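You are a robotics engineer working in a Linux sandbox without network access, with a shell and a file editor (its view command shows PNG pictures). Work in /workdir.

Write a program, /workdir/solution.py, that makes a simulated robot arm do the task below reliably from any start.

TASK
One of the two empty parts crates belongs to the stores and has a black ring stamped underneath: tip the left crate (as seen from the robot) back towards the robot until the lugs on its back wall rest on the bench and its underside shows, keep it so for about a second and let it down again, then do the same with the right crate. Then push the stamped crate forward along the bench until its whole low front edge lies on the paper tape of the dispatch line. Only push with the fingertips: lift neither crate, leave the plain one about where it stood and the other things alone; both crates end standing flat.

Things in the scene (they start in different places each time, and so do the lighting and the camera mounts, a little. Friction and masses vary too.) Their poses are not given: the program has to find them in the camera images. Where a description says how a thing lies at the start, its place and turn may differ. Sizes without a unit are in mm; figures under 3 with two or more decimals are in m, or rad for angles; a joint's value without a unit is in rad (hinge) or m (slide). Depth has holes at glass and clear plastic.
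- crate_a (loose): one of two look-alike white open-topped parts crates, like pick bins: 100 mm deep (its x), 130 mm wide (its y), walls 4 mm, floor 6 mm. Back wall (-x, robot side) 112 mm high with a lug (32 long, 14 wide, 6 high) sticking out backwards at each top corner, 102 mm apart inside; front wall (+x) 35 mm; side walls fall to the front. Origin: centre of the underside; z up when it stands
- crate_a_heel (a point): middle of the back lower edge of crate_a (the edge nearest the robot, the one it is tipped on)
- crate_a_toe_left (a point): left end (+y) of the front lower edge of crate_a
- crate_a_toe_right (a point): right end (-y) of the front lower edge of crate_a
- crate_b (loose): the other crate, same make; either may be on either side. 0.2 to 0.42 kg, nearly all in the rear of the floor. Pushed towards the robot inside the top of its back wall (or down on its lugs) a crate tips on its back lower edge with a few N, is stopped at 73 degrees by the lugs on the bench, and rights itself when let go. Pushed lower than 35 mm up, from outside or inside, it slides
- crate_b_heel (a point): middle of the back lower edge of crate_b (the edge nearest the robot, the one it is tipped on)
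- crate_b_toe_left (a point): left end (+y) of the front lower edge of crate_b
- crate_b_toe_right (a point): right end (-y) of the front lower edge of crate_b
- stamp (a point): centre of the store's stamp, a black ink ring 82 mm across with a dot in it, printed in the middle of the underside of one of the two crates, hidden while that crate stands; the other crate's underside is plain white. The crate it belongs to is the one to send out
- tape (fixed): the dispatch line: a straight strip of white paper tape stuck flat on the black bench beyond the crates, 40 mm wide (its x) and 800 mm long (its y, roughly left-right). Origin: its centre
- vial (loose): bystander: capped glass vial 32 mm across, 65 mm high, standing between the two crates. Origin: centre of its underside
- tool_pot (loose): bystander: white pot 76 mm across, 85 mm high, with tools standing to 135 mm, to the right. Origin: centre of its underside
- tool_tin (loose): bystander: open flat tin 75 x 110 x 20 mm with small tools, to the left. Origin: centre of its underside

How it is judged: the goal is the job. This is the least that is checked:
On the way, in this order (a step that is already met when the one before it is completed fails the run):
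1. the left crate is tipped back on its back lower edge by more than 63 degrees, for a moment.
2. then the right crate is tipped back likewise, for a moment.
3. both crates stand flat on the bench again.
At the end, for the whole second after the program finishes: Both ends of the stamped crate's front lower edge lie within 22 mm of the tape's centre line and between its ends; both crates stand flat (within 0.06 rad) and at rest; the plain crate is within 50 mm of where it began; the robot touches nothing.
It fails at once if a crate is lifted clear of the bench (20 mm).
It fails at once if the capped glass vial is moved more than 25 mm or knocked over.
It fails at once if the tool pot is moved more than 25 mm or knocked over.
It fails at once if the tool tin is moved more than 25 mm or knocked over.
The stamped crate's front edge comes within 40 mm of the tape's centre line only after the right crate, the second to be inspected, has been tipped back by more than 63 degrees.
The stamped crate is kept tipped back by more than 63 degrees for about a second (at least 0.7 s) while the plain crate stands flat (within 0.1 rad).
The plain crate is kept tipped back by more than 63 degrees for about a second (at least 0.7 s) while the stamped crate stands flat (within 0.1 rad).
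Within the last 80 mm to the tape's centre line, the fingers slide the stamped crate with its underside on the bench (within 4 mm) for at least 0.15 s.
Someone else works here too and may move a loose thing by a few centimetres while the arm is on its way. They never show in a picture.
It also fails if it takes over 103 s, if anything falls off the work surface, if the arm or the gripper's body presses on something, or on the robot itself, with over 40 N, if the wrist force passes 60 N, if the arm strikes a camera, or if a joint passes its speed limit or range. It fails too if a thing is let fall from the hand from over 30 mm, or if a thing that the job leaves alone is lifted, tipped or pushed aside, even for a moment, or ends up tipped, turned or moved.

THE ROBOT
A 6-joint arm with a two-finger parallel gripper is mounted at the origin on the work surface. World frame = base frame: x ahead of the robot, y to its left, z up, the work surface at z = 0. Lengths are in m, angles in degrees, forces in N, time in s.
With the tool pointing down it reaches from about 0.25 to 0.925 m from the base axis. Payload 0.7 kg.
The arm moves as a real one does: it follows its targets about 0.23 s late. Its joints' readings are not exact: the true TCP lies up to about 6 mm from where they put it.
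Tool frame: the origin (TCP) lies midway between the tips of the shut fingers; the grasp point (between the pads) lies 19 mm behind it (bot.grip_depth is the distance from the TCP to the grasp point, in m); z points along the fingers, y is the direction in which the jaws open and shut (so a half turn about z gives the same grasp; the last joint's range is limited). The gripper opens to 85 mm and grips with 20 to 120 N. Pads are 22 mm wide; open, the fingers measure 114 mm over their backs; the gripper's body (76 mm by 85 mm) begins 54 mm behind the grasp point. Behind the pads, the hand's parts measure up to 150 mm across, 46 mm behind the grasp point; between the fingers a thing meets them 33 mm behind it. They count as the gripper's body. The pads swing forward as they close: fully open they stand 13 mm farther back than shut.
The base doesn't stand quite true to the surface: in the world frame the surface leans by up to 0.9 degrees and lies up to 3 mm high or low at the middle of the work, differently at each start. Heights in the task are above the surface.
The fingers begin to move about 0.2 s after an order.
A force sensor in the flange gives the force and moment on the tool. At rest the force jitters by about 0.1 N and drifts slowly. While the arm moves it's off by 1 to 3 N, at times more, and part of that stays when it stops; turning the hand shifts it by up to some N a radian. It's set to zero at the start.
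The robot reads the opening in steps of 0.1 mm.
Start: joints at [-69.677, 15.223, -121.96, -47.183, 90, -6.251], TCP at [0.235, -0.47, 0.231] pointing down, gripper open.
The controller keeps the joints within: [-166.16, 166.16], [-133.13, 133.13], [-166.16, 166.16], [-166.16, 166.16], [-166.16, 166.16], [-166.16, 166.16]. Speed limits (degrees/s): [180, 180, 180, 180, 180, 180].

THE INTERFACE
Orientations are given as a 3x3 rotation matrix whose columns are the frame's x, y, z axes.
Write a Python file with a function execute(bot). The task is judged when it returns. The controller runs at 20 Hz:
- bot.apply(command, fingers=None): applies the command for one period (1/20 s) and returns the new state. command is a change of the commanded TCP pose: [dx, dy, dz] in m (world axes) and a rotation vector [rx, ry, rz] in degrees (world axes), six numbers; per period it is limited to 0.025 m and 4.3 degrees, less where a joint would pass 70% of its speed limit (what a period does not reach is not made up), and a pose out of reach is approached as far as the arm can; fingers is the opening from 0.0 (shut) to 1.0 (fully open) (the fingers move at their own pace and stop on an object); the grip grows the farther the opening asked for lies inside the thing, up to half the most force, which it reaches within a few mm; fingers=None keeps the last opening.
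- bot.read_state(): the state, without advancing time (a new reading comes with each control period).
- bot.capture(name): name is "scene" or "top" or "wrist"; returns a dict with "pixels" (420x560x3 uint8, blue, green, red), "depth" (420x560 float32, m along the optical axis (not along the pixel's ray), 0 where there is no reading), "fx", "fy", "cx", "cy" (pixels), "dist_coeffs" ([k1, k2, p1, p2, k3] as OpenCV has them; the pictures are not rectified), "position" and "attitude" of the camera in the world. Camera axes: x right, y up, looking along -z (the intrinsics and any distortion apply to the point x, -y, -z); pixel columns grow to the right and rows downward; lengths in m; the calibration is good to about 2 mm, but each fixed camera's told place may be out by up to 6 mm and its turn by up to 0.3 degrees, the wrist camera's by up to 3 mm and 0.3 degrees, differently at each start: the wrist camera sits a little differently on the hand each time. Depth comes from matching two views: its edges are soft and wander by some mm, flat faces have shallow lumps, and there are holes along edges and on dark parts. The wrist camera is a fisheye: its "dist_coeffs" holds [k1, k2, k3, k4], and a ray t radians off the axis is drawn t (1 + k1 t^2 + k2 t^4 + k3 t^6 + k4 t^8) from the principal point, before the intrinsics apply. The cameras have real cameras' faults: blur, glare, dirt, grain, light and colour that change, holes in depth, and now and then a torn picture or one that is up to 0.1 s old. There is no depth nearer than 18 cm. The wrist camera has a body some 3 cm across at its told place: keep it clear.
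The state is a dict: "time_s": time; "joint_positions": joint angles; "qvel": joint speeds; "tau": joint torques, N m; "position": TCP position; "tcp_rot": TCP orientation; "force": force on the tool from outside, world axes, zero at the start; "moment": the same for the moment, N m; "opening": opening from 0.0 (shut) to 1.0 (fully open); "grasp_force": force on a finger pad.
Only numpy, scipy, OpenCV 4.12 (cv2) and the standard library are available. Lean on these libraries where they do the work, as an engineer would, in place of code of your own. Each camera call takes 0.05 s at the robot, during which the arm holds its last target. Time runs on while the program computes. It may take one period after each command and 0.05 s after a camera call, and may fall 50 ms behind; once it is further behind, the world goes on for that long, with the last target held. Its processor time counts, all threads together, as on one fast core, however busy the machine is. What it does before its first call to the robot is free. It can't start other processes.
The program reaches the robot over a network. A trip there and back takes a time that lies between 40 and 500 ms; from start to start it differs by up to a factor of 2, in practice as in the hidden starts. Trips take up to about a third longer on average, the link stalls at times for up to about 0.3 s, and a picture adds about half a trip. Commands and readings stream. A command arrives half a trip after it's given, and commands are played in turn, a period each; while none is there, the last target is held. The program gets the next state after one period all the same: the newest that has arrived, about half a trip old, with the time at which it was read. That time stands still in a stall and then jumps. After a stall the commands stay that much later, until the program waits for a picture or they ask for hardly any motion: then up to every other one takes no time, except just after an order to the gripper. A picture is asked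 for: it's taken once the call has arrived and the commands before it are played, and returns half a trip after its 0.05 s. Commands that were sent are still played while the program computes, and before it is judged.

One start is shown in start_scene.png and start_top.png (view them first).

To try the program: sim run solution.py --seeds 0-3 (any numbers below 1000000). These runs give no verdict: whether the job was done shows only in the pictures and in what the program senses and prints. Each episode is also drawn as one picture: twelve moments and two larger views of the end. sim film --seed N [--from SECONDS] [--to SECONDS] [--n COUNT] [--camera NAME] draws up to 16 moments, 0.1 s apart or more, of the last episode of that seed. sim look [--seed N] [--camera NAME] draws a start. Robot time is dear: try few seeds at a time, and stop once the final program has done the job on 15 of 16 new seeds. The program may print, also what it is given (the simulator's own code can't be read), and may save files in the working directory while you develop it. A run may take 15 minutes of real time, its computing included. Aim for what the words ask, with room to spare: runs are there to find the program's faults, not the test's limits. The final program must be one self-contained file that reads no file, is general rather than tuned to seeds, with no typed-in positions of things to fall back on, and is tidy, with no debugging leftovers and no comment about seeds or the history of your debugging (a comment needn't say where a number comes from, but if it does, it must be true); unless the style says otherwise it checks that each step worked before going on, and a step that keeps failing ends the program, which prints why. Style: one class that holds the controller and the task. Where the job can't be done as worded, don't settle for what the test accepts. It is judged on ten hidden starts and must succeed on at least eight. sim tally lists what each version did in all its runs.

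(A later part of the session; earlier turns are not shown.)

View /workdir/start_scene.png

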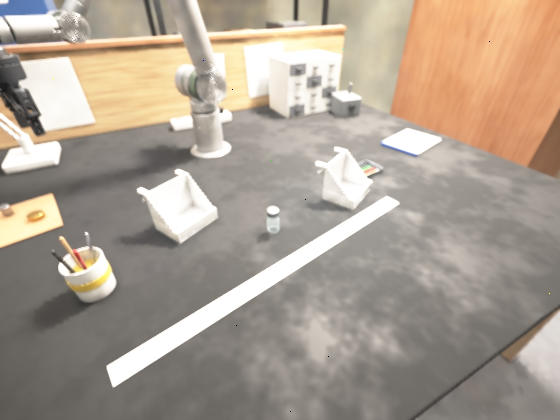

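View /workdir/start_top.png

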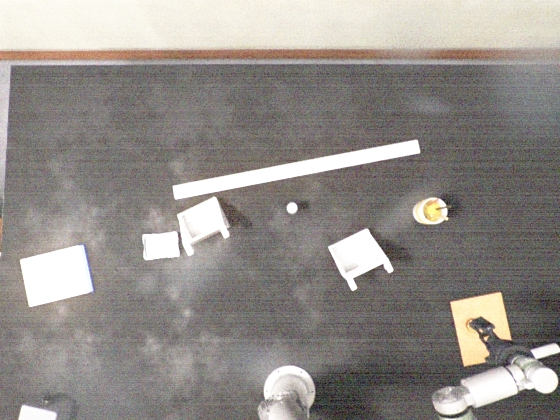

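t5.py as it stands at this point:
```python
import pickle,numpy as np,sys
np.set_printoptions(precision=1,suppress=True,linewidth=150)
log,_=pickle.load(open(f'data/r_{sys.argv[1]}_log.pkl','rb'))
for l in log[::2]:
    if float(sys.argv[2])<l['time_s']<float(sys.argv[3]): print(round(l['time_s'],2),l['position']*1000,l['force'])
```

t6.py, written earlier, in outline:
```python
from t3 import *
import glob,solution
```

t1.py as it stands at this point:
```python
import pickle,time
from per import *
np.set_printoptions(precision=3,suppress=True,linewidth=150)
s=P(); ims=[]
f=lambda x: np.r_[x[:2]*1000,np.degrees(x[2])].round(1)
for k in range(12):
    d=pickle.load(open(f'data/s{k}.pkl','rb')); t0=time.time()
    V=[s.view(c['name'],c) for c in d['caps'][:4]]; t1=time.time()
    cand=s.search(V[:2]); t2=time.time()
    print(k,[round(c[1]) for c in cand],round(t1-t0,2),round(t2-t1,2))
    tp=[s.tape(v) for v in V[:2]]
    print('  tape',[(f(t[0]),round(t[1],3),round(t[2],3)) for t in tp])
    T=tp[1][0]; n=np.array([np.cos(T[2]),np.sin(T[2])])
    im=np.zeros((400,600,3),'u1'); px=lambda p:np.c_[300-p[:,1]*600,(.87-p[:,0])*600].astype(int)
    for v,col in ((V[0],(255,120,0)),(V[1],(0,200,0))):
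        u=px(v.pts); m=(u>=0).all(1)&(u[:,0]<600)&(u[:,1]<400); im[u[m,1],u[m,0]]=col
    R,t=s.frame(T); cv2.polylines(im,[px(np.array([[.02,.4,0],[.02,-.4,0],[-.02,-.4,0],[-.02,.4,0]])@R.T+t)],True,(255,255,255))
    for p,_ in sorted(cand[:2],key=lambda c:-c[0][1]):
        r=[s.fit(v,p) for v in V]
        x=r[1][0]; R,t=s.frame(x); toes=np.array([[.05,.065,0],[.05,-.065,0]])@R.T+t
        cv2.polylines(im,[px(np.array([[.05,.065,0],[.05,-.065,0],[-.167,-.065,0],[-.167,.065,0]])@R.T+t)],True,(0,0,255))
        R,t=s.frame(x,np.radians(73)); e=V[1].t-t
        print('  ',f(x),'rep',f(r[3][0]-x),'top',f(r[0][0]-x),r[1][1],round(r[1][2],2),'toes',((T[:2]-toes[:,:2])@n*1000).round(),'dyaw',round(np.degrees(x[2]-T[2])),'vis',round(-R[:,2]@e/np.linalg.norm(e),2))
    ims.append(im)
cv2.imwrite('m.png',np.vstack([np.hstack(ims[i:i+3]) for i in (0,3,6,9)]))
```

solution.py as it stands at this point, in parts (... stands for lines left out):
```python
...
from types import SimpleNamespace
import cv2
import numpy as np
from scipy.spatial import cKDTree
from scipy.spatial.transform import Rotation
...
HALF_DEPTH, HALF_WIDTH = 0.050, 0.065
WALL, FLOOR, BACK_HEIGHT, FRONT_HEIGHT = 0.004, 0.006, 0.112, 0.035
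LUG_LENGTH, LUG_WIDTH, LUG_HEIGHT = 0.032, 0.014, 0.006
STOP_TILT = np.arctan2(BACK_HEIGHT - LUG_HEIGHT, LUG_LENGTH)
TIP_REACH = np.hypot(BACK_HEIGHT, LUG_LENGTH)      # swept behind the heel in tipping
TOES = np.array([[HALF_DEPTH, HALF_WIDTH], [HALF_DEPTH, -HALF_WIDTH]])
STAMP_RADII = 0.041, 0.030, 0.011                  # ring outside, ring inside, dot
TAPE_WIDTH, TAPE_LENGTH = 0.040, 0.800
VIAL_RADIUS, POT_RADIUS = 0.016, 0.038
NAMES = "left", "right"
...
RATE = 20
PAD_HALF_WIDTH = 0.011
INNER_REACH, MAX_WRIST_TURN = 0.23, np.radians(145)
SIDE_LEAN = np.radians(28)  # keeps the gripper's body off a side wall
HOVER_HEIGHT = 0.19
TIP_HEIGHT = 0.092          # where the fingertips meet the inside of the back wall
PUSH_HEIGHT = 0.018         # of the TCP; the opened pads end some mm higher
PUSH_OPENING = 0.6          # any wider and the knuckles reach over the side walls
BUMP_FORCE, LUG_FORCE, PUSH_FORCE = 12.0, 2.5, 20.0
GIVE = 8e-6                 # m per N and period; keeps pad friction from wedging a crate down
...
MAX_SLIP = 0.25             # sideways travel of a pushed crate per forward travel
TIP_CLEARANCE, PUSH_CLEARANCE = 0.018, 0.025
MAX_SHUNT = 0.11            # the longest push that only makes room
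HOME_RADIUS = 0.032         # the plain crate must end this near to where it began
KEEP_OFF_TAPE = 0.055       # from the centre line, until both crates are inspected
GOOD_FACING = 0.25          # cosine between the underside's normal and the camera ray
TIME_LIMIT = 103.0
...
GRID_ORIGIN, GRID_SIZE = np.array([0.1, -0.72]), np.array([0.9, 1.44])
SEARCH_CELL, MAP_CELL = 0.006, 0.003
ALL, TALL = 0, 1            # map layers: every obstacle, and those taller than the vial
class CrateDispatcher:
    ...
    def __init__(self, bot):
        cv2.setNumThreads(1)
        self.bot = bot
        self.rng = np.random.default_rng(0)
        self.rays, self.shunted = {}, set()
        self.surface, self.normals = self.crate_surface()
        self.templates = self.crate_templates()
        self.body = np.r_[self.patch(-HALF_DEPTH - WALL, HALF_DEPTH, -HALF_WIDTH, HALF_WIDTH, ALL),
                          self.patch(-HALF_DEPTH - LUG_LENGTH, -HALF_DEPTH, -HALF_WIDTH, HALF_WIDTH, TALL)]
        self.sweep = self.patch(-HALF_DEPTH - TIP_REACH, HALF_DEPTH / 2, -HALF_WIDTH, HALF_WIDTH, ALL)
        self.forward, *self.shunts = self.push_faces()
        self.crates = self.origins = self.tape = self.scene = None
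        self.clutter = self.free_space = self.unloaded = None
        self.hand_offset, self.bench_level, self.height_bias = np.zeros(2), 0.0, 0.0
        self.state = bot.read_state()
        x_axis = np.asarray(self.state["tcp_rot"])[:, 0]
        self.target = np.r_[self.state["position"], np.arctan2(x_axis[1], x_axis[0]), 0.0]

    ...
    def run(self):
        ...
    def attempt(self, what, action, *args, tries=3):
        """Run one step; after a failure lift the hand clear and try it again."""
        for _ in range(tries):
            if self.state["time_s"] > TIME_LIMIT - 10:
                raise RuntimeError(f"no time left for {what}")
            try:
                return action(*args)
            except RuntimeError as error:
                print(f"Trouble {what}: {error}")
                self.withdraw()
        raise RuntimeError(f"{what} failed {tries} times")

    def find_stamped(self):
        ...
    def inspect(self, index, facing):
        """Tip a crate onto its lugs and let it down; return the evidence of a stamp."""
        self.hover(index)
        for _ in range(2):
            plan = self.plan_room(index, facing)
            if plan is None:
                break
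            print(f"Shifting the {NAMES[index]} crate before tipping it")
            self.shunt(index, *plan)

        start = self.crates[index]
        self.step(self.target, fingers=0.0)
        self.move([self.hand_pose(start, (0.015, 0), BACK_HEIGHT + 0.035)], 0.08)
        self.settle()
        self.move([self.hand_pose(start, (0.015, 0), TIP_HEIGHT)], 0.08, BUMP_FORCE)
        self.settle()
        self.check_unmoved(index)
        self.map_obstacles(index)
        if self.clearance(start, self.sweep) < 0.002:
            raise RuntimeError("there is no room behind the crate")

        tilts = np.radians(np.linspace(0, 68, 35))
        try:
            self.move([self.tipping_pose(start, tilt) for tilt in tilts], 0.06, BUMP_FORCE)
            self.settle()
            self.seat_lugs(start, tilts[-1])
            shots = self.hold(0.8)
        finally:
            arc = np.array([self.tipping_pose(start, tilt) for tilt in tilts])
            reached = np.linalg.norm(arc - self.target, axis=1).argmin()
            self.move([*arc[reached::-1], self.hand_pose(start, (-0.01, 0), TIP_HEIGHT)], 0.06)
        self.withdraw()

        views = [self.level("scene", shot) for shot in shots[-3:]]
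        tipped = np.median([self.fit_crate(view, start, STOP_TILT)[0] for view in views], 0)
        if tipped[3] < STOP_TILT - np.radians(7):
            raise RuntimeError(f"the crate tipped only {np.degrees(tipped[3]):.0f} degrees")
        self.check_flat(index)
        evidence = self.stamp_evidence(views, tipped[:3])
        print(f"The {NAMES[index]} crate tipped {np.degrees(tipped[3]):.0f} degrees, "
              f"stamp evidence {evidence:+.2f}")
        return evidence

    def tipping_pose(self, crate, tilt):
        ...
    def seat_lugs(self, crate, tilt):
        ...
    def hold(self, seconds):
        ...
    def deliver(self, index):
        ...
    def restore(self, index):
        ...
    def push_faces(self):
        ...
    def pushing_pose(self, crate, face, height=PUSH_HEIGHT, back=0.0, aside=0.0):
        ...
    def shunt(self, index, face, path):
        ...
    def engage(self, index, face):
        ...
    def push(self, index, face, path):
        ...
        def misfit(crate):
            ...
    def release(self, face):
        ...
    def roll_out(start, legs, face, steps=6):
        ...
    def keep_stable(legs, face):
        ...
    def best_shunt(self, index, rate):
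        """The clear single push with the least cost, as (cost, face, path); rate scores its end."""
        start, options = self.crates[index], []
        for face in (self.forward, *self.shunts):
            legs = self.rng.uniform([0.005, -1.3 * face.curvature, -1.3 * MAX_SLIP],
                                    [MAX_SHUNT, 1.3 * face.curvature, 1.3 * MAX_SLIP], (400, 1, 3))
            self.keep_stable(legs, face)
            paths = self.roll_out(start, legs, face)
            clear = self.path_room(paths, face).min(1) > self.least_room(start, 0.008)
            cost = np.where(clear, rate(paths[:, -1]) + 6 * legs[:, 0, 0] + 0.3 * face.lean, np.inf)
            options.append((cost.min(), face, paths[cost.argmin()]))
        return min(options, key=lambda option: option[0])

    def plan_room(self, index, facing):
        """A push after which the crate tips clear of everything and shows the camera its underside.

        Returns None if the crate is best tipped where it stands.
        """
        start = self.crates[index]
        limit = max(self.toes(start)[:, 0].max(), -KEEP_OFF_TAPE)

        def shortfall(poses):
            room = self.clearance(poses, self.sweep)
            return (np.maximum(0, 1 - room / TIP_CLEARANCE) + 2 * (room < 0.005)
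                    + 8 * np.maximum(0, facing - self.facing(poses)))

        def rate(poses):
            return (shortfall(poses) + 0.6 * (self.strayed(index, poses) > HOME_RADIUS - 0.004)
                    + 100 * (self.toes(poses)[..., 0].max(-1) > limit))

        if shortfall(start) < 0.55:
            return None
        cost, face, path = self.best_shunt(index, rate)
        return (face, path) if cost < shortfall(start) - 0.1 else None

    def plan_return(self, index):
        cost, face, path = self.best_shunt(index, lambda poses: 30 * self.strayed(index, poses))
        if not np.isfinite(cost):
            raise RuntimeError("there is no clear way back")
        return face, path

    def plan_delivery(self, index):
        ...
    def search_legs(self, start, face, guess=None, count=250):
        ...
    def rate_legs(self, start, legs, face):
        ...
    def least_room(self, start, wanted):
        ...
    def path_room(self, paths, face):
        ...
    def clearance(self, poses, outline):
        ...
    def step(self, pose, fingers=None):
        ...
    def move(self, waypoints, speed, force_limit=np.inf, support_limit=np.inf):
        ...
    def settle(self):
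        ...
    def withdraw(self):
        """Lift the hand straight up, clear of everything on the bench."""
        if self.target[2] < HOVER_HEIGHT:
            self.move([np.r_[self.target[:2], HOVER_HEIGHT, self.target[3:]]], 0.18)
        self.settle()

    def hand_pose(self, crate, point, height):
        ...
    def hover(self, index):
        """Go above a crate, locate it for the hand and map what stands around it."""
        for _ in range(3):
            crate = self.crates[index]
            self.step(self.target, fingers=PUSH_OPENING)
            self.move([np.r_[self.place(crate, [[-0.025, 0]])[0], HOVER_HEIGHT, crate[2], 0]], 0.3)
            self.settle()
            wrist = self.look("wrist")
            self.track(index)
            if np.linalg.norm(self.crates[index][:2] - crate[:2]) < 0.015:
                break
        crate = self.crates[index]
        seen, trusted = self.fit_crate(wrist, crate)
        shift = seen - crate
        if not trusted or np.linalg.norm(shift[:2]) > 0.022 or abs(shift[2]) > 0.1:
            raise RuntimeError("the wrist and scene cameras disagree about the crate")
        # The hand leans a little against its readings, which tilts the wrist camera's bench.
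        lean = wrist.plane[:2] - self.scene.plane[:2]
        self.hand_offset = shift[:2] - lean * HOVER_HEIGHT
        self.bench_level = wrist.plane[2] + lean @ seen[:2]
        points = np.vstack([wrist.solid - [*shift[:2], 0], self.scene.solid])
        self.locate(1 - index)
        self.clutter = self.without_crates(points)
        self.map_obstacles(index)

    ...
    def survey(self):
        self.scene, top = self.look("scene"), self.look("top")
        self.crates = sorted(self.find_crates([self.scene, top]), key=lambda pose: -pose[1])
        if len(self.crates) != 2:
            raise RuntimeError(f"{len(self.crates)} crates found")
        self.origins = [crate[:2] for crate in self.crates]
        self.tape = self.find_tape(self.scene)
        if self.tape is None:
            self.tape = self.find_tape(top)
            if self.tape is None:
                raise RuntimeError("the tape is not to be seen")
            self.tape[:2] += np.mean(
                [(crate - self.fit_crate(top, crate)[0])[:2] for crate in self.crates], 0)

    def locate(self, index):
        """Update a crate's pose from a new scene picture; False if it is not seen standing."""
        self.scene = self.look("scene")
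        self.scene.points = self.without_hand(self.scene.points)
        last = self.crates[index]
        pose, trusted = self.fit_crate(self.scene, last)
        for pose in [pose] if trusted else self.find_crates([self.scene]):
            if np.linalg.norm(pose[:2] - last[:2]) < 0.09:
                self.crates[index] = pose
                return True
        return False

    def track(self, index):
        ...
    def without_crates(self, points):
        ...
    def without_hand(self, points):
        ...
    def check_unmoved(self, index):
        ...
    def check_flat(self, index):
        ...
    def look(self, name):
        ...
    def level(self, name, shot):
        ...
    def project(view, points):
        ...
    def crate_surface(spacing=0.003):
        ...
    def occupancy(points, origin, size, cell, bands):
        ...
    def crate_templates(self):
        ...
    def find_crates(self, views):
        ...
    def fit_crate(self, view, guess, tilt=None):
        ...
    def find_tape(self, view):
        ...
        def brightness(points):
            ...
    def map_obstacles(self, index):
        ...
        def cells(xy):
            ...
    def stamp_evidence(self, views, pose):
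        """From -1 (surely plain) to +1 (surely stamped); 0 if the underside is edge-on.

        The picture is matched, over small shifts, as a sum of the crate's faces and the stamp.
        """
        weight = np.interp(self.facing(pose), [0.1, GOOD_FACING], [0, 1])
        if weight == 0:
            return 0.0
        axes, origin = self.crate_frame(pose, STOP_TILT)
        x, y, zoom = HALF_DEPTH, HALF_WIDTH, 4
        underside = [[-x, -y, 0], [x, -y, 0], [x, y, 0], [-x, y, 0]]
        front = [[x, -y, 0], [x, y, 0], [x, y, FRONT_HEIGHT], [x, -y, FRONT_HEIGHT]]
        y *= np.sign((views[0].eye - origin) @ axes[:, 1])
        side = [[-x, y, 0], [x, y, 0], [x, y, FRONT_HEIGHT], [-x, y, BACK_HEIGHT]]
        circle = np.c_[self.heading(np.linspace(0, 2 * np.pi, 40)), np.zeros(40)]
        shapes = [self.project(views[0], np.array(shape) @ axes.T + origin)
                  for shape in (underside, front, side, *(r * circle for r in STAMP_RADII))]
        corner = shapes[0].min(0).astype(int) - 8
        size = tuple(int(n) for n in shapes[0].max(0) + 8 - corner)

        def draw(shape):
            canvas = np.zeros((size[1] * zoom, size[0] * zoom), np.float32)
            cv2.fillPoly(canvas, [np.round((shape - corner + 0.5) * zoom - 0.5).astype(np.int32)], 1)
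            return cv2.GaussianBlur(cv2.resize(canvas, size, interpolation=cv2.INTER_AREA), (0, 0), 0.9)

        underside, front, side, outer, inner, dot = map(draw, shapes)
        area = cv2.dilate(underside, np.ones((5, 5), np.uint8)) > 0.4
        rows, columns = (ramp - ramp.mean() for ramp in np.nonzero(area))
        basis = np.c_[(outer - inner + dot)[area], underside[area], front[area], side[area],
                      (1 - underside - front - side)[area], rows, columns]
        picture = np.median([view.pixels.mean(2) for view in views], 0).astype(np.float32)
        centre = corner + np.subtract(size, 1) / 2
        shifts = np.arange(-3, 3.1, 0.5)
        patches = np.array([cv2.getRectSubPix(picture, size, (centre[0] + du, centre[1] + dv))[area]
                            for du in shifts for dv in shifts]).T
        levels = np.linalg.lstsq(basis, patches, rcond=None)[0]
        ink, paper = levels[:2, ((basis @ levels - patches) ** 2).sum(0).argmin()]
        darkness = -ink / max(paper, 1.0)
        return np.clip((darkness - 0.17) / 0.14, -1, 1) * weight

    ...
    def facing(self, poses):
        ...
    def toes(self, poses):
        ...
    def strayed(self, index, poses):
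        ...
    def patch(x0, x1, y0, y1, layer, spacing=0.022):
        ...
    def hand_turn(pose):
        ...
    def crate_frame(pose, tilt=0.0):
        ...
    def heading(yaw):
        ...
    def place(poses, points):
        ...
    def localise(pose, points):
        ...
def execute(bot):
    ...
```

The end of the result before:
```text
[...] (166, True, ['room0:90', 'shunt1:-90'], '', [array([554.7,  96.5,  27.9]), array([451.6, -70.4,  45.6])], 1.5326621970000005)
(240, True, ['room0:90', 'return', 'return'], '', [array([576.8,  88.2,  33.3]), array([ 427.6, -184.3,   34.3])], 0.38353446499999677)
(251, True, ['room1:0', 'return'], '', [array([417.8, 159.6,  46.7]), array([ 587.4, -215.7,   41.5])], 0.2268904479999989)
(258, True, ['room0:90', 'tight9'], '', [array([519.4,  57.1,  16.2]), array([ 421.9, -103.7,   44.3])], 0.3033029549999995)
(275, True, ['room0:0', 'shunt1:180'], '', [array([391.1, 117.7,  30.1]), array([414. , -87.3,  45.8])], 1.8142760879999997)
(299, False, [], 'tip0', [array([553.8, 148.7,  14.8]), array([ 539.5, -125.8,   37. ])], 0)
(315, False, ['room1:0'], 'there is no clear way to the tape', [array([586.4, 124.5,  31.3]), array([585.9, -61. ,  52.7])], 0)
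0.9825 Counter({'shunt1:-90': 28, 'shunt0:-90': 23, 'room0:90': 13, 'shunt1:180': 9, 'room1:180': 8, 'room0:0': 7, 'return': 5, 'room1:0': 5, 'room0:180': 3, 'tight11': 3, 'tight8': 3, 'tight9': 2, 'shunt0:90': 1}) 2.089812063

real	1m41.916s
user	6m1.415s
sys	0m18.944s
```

```bash
cd /workdir; cat solution.py wrap.txt > dbg.py; rm data/r_*; sim run dbg.py --seeds 12,14,17,5
```

```text
seed 12: ran (92.84 s, 1.5 s of it while the program computed)
  peaks (forces smoothed over 0.04 s; joint_speed as a share of its limit): {'wrist_N': 16.36, 'joint_speed': 0.44}
  printed:
     t 4.1 hover 0 [585.2  82.5  20.2] off [-1.  -0.1] room 26 -28
    Shifting the left crate before tipping it
     t 14.4 push 90 [-13.4  88.6  -5. ] err [0. 0. 0.] room 46 to [571.8 171.1  15.2] F [1.3 2.5 2.6]
     t 18.9 hover 0 [573.8 168.   14.3] off [-1.5  0.6] room 42 19
     t 31.4 hold Fz 4.7 15.4 z 25.2
    The left crate tipped 73 degrees, stamp evidence -1.00
     t 38.0 hover 1 [472.1 -75.3  35.4] off [-0.6 -0.3] room 24 49
     t 49.8 hold Fz 5.4 13.7 z 25.0
    The right crate tipped 73 degrees, stamp evidence +1.00
    The right crate is the stamped one
     t 55.1 hover 1 [470.8 -76.3  34.6] off [-0.6 -0. ] room 29 49
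     t 64.2 push 0 [ 60.8   8.1 -25.9] err [1.3 1.6 0.1] room 37 to [531.6 -68.2   8.7] F [4.6 3.  5.7]
     t 66.6 push 0 [59.9  4.3 -0.2] err [ 1.9 -0.8 -1.3] room 47 to [592.8 -62.2   8.6] F [1.1 1.4 1.1]
     t 69.1 push 0 [58.6  9.3  3.3] err [-0.2  0.2 -0.8] room 86 to [653.3 -53.7  10.6] F [1.7 1.  2.5]
     t 70.6 push 0 [14.9  2.8  1.5] err [ 0.1  0.6 -1.6] room 96 to [668.  -50.7  11.2] F [1.3 0.9 1.5]
    The toes are [1. 0.] mm past the tape's centre line
     t 75.3 hover 0 [573.6 168.   14. ] off [-1.5  0.5] room 44 22
     t 85.8 push -90 [ 11.6 -83.9 -10.5] err [0. 0. 0.] room 11 to [585.2  84.1   3.4] F [ 2.3 10.  11.2]
     t 90.3 hover 0 [581.4  84.9   2.5] off [-0.6  0.9] room 12 16
    The plain crate stands 4 mm from where it began
    Done
    file 107780
    force jumps [31, 32, 49, 50, 51, 84, 86, 87]
seed 14: ran (71.5 s, 1.34 s of it while the program computed)
  peaks (forces smoothed over 0.04 s; joint_speed as a share of its limit): {'wrist_N': 12.93, 'joint_speed': 0.47}
  printed:
     t 4.6 hover 0 [410.5 288.2  60.6] off [-1.4 -4.4] room 34 61
     t 15.8 hold Fz 4.8 9.1 z 28.9
    The left crate tipped 74 degrees, stamp evidence +0.00
     t 22.5 hover 1 [ 482.6 -106.8   24.6] off [-1.5 -0.5] room 100 96
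     t 33.5 hold Fz 5.3 11.8 z 28.6
    The right crate tipped 74 degrees, stamp evidence -1.00
    The left crate is the stamped one
     t 40.1 hover 0 [407.9 282.8  58.9] off [-1.6 -4.5] room 43 67
    Shunting the stamped crate to get a clear run at the tape
     t 51.5 push -90 [ 77.2 -73.3 -21.2] err [0. 0. 0.] room 54 to [485.1 209.6  37.8] F [3.1 2.8 5.4]
     t 56.1 hover 0 [484.3 207.9  37.9] off [-2.2 -1.7] room 57 74
     t 63.8 push 0 [ 55.4  23.9 -14.8] err [-1.8 -0.8  0. ] room 42 to [539.6 231.8  23.1] F [4.1 1.8 5.5]
     t 65.8 push 0 [43.3 14.4 -4.9] err [-0.2 -0.1 -0.7] room 46 to [581.1 245.3  18.3] F [1.7 1.4 1.6]
     t 67.2 push 0 [14.5  4.7 -0.2] err [-0.9  1.2 -1. ] room 46 to [595.4 249.9  17.3] F [1.3 0.8 2.3]
    The toes are [ 2. -1.] mm past the tape's centre line
    The plain crate stands 6 mm from where it began
    Done
    file 109173
    force jumps [15, 16, 17, 33, 34]
seed 17: ran (73.99 s, 1.31 s of it while the program computed)
  peaks (forces smoothed over 0.04 s; joint_speed as a share of its limit): {'wrist_N': 13.56, 'joint_speed': 0.46}
  printed:
     t 4.6 hover 0 [472.4 287.3  50.2] off [-3.4  2.6] room 38 61
     t 16.7 hold Fz 6.4 13.5 z 25.4
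    The left crate tipped 72 degrees, stamp evidence +0.00
     t 23.5 hover 1 [ 472.4 -170.3   40.5] off [-3.3  3.8] room 91 91
     t 34.9 hold Fz 5.9 11.2 z 25.3
    The right crate tipped 73 degrees, stamp evidence -1.00
    The left crate is the stamped one
     t 41.6 hover 0 [472.9 288.   51.5] off [-4.4  0.9] room 36 59
    Shunting the stamped crate to get a clear run at the tape
     t 53.6 push -90 [ 60.8 -91.3 -23.9] err [0. 0. 0.] room 55 to [533.7 196.7  27.7] F [5.4 5.1 8.6]
     t 58.4 hover 0 [530.2 197.8  28.2] off [-2.   2.4] room 55 72
     t 66.7 push 0 [ 61.3   3.3 -17.6] err [ 2.7  2.  -0.3] room 40 to [591.6 201.1  10.6] F [5.  3.4 6. ]
     t 68.2 push 0 [19.   2.6  1.1] err [ 0.4 -0.6 -0.6] room 42 to [613.2 205.7  11.4] F [1.3 1.5 1.8]
     t 69.6 push 0 [14.5  2.8  2.3] err [ 0.2 -0.1 -1.2] room 41 to [628.1 207.9  13.1] F [0.6 1.2 1.2]
    The toes are [1. 0.] mm past the tape's centre line
    The plain crate stands 0 mm from where it began
    Done
    file 108769
    force jumps [16, 17, 18, 34, 35, 36, 50, 51, 52]
seed 5: ran (52.83 s, 0.82 s of it while the program computed)
  peaks (forces smoothed over 0.04 s; joint_speed as a share of its limit): {'wrist_N': 10.91, 'joint_speed': 0.31}
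  printed:
     t 4.1 hover 0 [504.8 146.5  17.1] off [-1.8  4. ] room 55 52
     t 14.9 hold Fz 5.4 9.7 z 29.3
    The left crate tipped 74 degrees, stamp evidence +1.00
     t 20.9 hover 1 [461.7 -68.1  32. ] off [-2.7  4.1] room 54 62
     t 31.8 hold Fz 6.6 10.3 z 29.1
    The right crate tipped 72 degrees, stamp evidence -0.57
    The left crate is the stamped one
     t 37.8 hover 0 [498.5 144.3  13.6] off [-2.1  3.6] room 55 56
     t 44.8 push 0 [59.3  9.8 -1.3] err [ 1.4  1.  -0.4] room 85 to [557.9 154.   12.4] F [4.8 2.3 5.4]
     t 47.0 push 0 [58.3 14.5  0.3] err [ 0.3  1.4 -1.5] room 92 to [617.6 169.5  12.3] F [1.6 1.1 1.3]
     t 48.5 push 0 [22.4  4.8  1.6] err [-0.8  1.4 -1.3] room 92 to [640.2 175.7  12.4] F [2.3 1.2 3.4]
    The toes are [ 0. -1.] mm past the tape's centre line
    The plain crate stands 1 mm from where it began
    Done
    file 108291
    force jumps [14, 15, 16, 31, 32, 33]
seed 5 drawn, picture: /workdir/pics/film_37_5.png
seed 12 drawn, picture: /workdir/pics/film_37_12.png
seed 14 drawn, picture: /workdir/pics/film_37_14.png
seed 17 drawn, picture: /workdir/pics/film_37_17.png
4 run
```

```bash
cd /workdir; sim film --seed 12 --from 6 --to 17 --n 8; python3 t6.py 108291 107780 109173 108769; python3 t5.py 107780 82.5 87.5 | awk 'NR%2'
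```

View /workdir/pics/film_37_12.png

View /workdir/m.png

```text
picture: /workdir/pics/part_2_12.png
108291 [504.2 145.1  16.3  73.5] facing 0.38 ev 1.00 dark 0.43 paper 96 [1.5 0.5]
108291 [460.4 -70.3  31.9  72.5] facing 0.38 ev -0.57 dark 0.09 paper 117 [1.5 0.5]
107780 [573.6 168.   14.7  74. ] facing 0.33 ev -1.00 dark -0.07 paper 124 [0.5 0.5]
107780 [470.8 -76.   35.2  73.5] facing 0.35 ev 1.00 dark 0.38 paper 129 [0.  0.5]
82.58 [541.1 249.9  12.8] [-0.8 -0.4  0.2]
82.79 [541.4 250.1  13. ] [-1.1 -0.4  0.5]
82.98 [543.  250.2  13.9] [-1.5  0.4 -0.3]
83.19 [544.4 242.5  13.5] [-1.2  0.5 -0.2]
83.38 [545.  237.8  13.1] [-0.6  0.9 -0.3]
83.58 [546.1 234.4  13. ] [-0.7  2.9  0.4]
83.79 [548.9 227.7  13. ] [-1.4  3.6  0.5]
83.97 [551.2 221.3  12.8] [-2.   7.5  6.9]
84.19 [553.7 214.   12.6] [-1.6  8.4  8. ]
84.39 [555.8 206.3  12.1] [-1.2  9.   9. ]
84.59 [557.8 199.4  12.1] [-1.8  9.3  9. ]
84.79 [559.8 192.   12.1] [-1.9  8.3  8.3]
84.99 [561.8 184.4  12.2] [-2.   8.1  7.4]
85.2 [563.8 176.3  12.4] [-1.4  7.3  6.6]
85.38 [565.4 169.2  12.4] [-1.8  7.4  4.9]
85.58 [567.1 161.8  12.5] [-0.6  5.8  4.2]
85.78 [568.1 157.4  12.6] [-1.   5.6  3.9]
85.98 [568.3 156.4  12.6] [-1.   5.7  3.9]
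86.17 [568.2 156.4  12.6] [0.5 6.6 4.3]
86.39 [567.3 156.3  11.8] [0.6 2.2 1.4]
86.59 [567.1 160.8  13.4] [-0.2  0.6 -0.7]
86.78 [567.8 163.9  28.1] [-0.6  0.6 -0.1]
86.96 [568.8 165.1  55.1] [-0.5  0.9 -0.6]
87.19 [569.1 165.3  94.8] [-0.6  0.9 -0.7]
87.38 [569.  165.2 127.3] [-0.7  0.1 -0.3]
Traceback (most recent call last):
  File "/workdir/t6.py", line 15, in <module>
    p=np.median([s.fit_crate(v,g,STOP_TILT)[0] for v in V],0); e=s.stamp_evidence(V,p[:3]); d=s.dbg
                                                                                              ^^^^^
AttributeError: 'CrateDispatcher' object has no attribute 'dbg'
```

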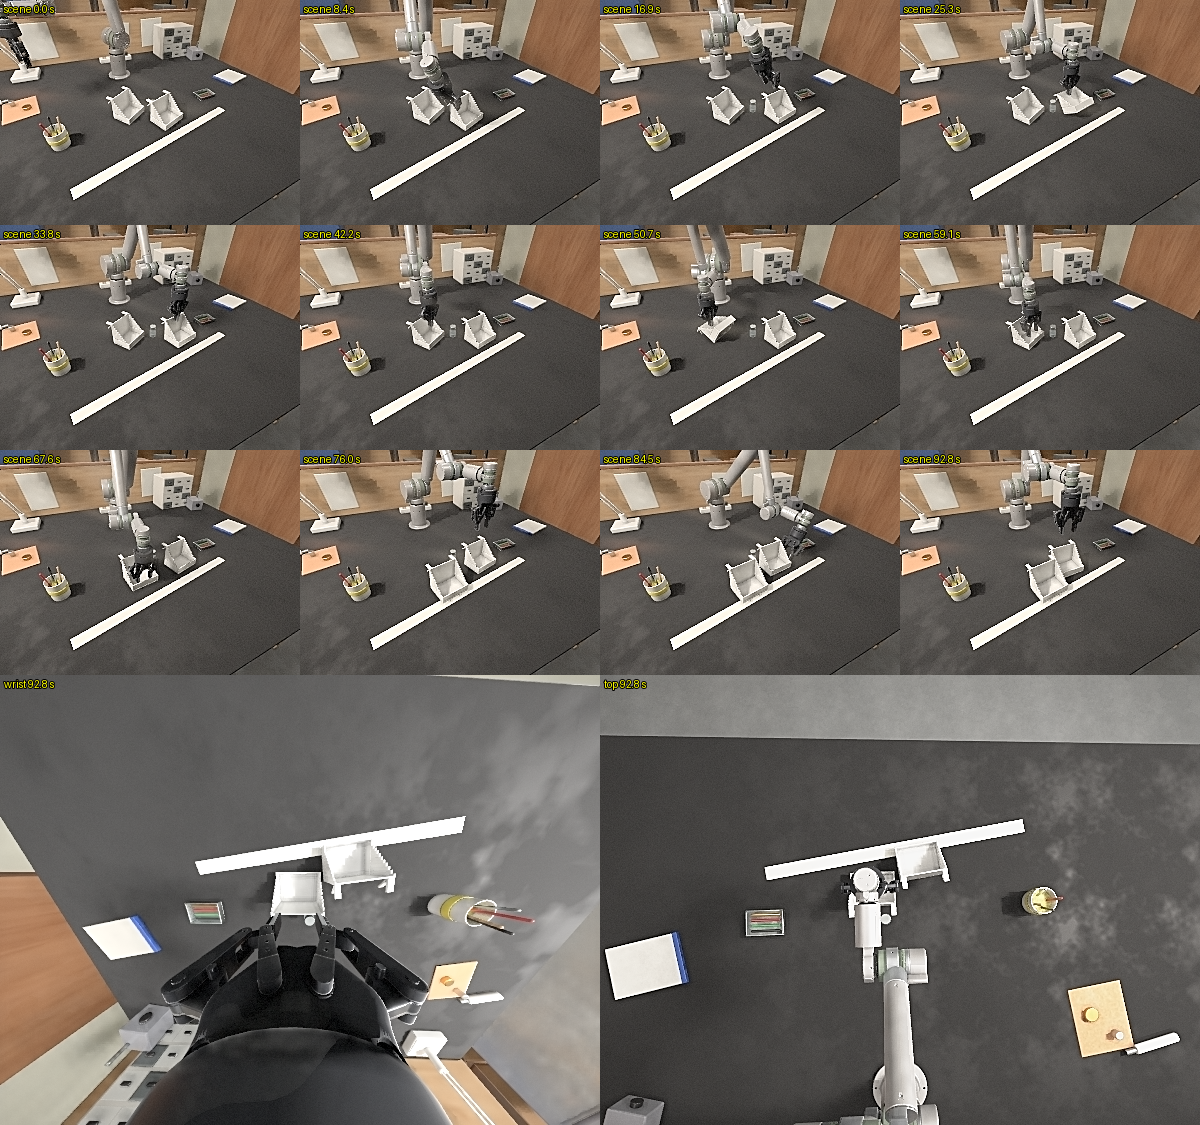

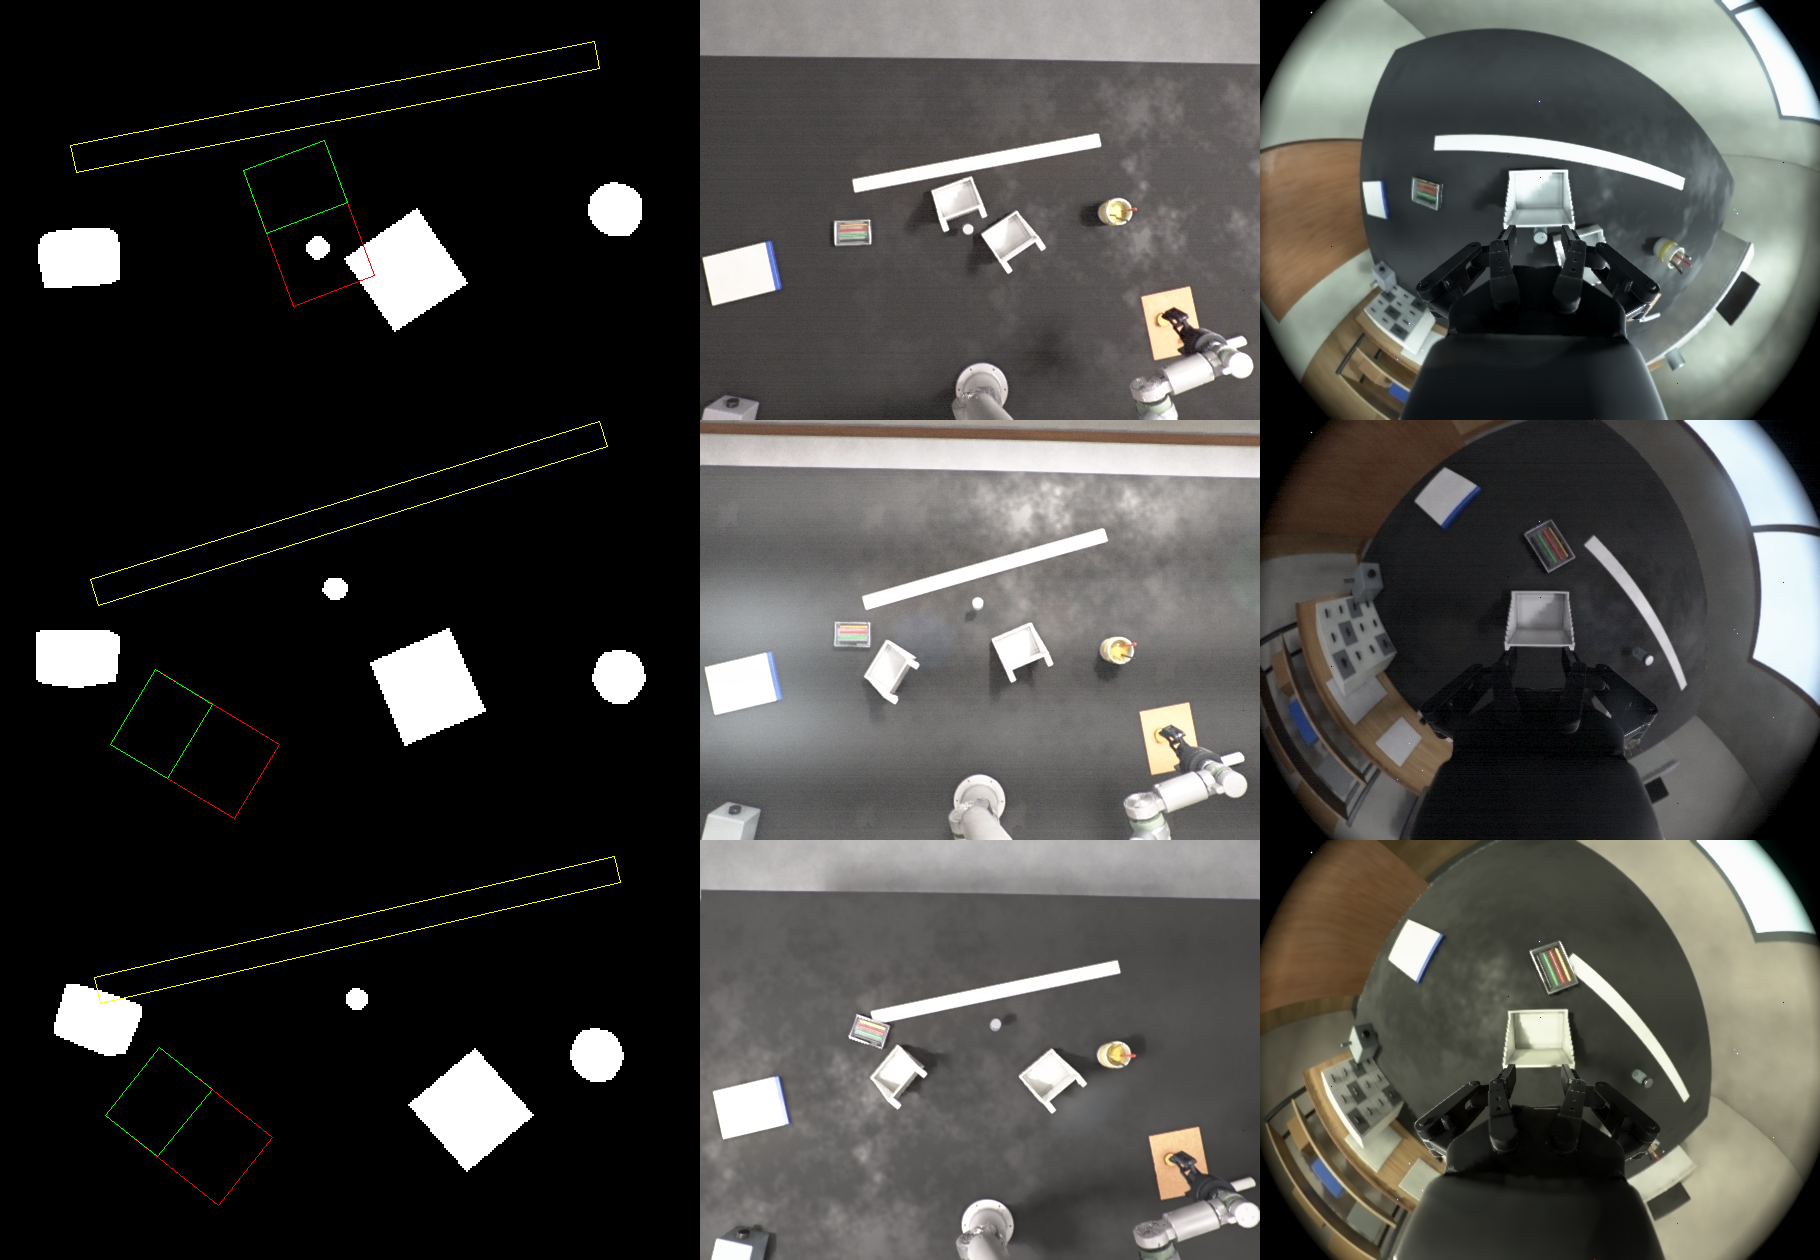

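```bash
cd /workdir; cat > ed.py <<'E'
s=open('solution.py').read()
def rep(a,b):
    global s
    assert s.count(a)==1,a
    s=s.replace(a,b)
def cut(a,b,new):
    global s
    i=s.index(a); j=s.index(b,i); s=s[:i]+new+s[j:]
cut('        self.tape = self.find_tape(self.scene)','    def locate','''        top_offset = np.mean([crate - self.fit_crate(top, crate)[0] for crate in self.crates], 0)
        top_offset = np.r_[top_offset[:2].clip(-0.015, 0.015), 0]
        # Only the top camera sees a vial that stands close behind a crate.
        self.overview = self.without_crates(top.solid[top.solid[:, 2] > 0.05] + top_offset)
        self.tape = self.find_tape(self.scene)
        if self.tape is None:
            self.tape = self.find_tape(top)
            if self.tape is None:
                raise RuntimeError("the tape is not to be seen")
            self.tape += top_offset

''')
rep('self.clutter = self.without_crates(points)','self.clutter = np.vstack([self.without_crates(points), self.overview])')
rep('self.clutter = self.free_space','self.overview = self.clutter = self.free_space')
rep('''            clear = self.path_room(paths, face).min(1) > self.least_room(start, 0.008)
            cost = np.where(clear, rate(paths[:, -1]) + 6 * legs[:, 0, 0] + 0.3 * face.lean, np.inf)
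''','''            room = self.path_room(paths, face).min(1)
            cost = (rate(paths[:, -1]) + 6 * legs[:, 0, 0] + 0.3 * face.lean
                    + 30 * np.maximum(0, self.least_room(start, TIP_CLEARANCE) - room))
            cost[room < self.least_room(start, 0.008)] = np.inf
''')
rep('''        cost, face, path = self.best_shunt(index, lambda poses: 30 * self.strayed(index, poses))
''','''        cost, face, path = self.best_shunt(
            index, lambda poses: 40 * np.maximum(self.strayed(index, poses), HOME_RADIUS / 2))
''')
rep('(darkness - 0.17) / 0.14','(darkness - 0.2) / 0.14')
cut('        for _ in range(tries):','        raise RuntimeError(f"{what} failed','''        for _ in range(tries):
            try:
                return action(*args)
            except RuntimeError as error:
                print(f"Trouble {what}: {error}")
                self.withdraw()
            if self.state["time_s"] > TIME_LIMIT - 15:
                raise RuntimeError(f"no time is left for {what} again")
''')
rep('for tilt in tilts], 0.06, BUMP','for tilt in tilts], 0.07, BUMP')
rep('TIP_HEIGHT)], 0.06)','TIP_HEIGHT)], 0.07)')
rep('''        if self.target[2] < HOVER_HEIGHT:''','''        if self.target[2] < HOVER_HEIGHT - 0.01:''')
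open('solution.py','w').write(s)
E
python3 ed.py; cat > t8.py <<'E'
from t6 import *
sets=[pickle.load(open(f'data/s{k}.pkl','rb'))['caps'] for k in range(12)]+[load(k)[2] for k in (108291,107780,109173)]
ims=[]
for caps in sets:
    s=CrateDispatcher(B(caps)); s.survey(); s.clutter=s.overview; sol=s.scene.solid; s.scene.solid=sol[:0]; s.map_obstacles(0); a=s.free_space[0]<=0
    s.scene.solid=sol; s.map_obstacles(0); b=s.free_space[0]<=0; s.clutter=sol[:0]; s.map_obstacles(0); c=s.free_space[0]<=0
    im=(np.dstack([a,b,c])*255).astype('u1'); cv2.polylines(im,[((s.place(s.crates[0],np.r_[TOES,-TOES])-GRID_ORIGIN)/MAP_CELL)[:,::-1].astype('i4')],True,(0,0,255))
    ims.append(cv2.resize(im[::-1,::-1][70:230,60:410],None,fx=1.7,fy=1.7))
cv2.imwrite('m.png',np.vstack([np.hstack(ims[i:i+3]) for i in range(0,15,3)]))
E
python3 t8.py
```

View /workdir/m.png

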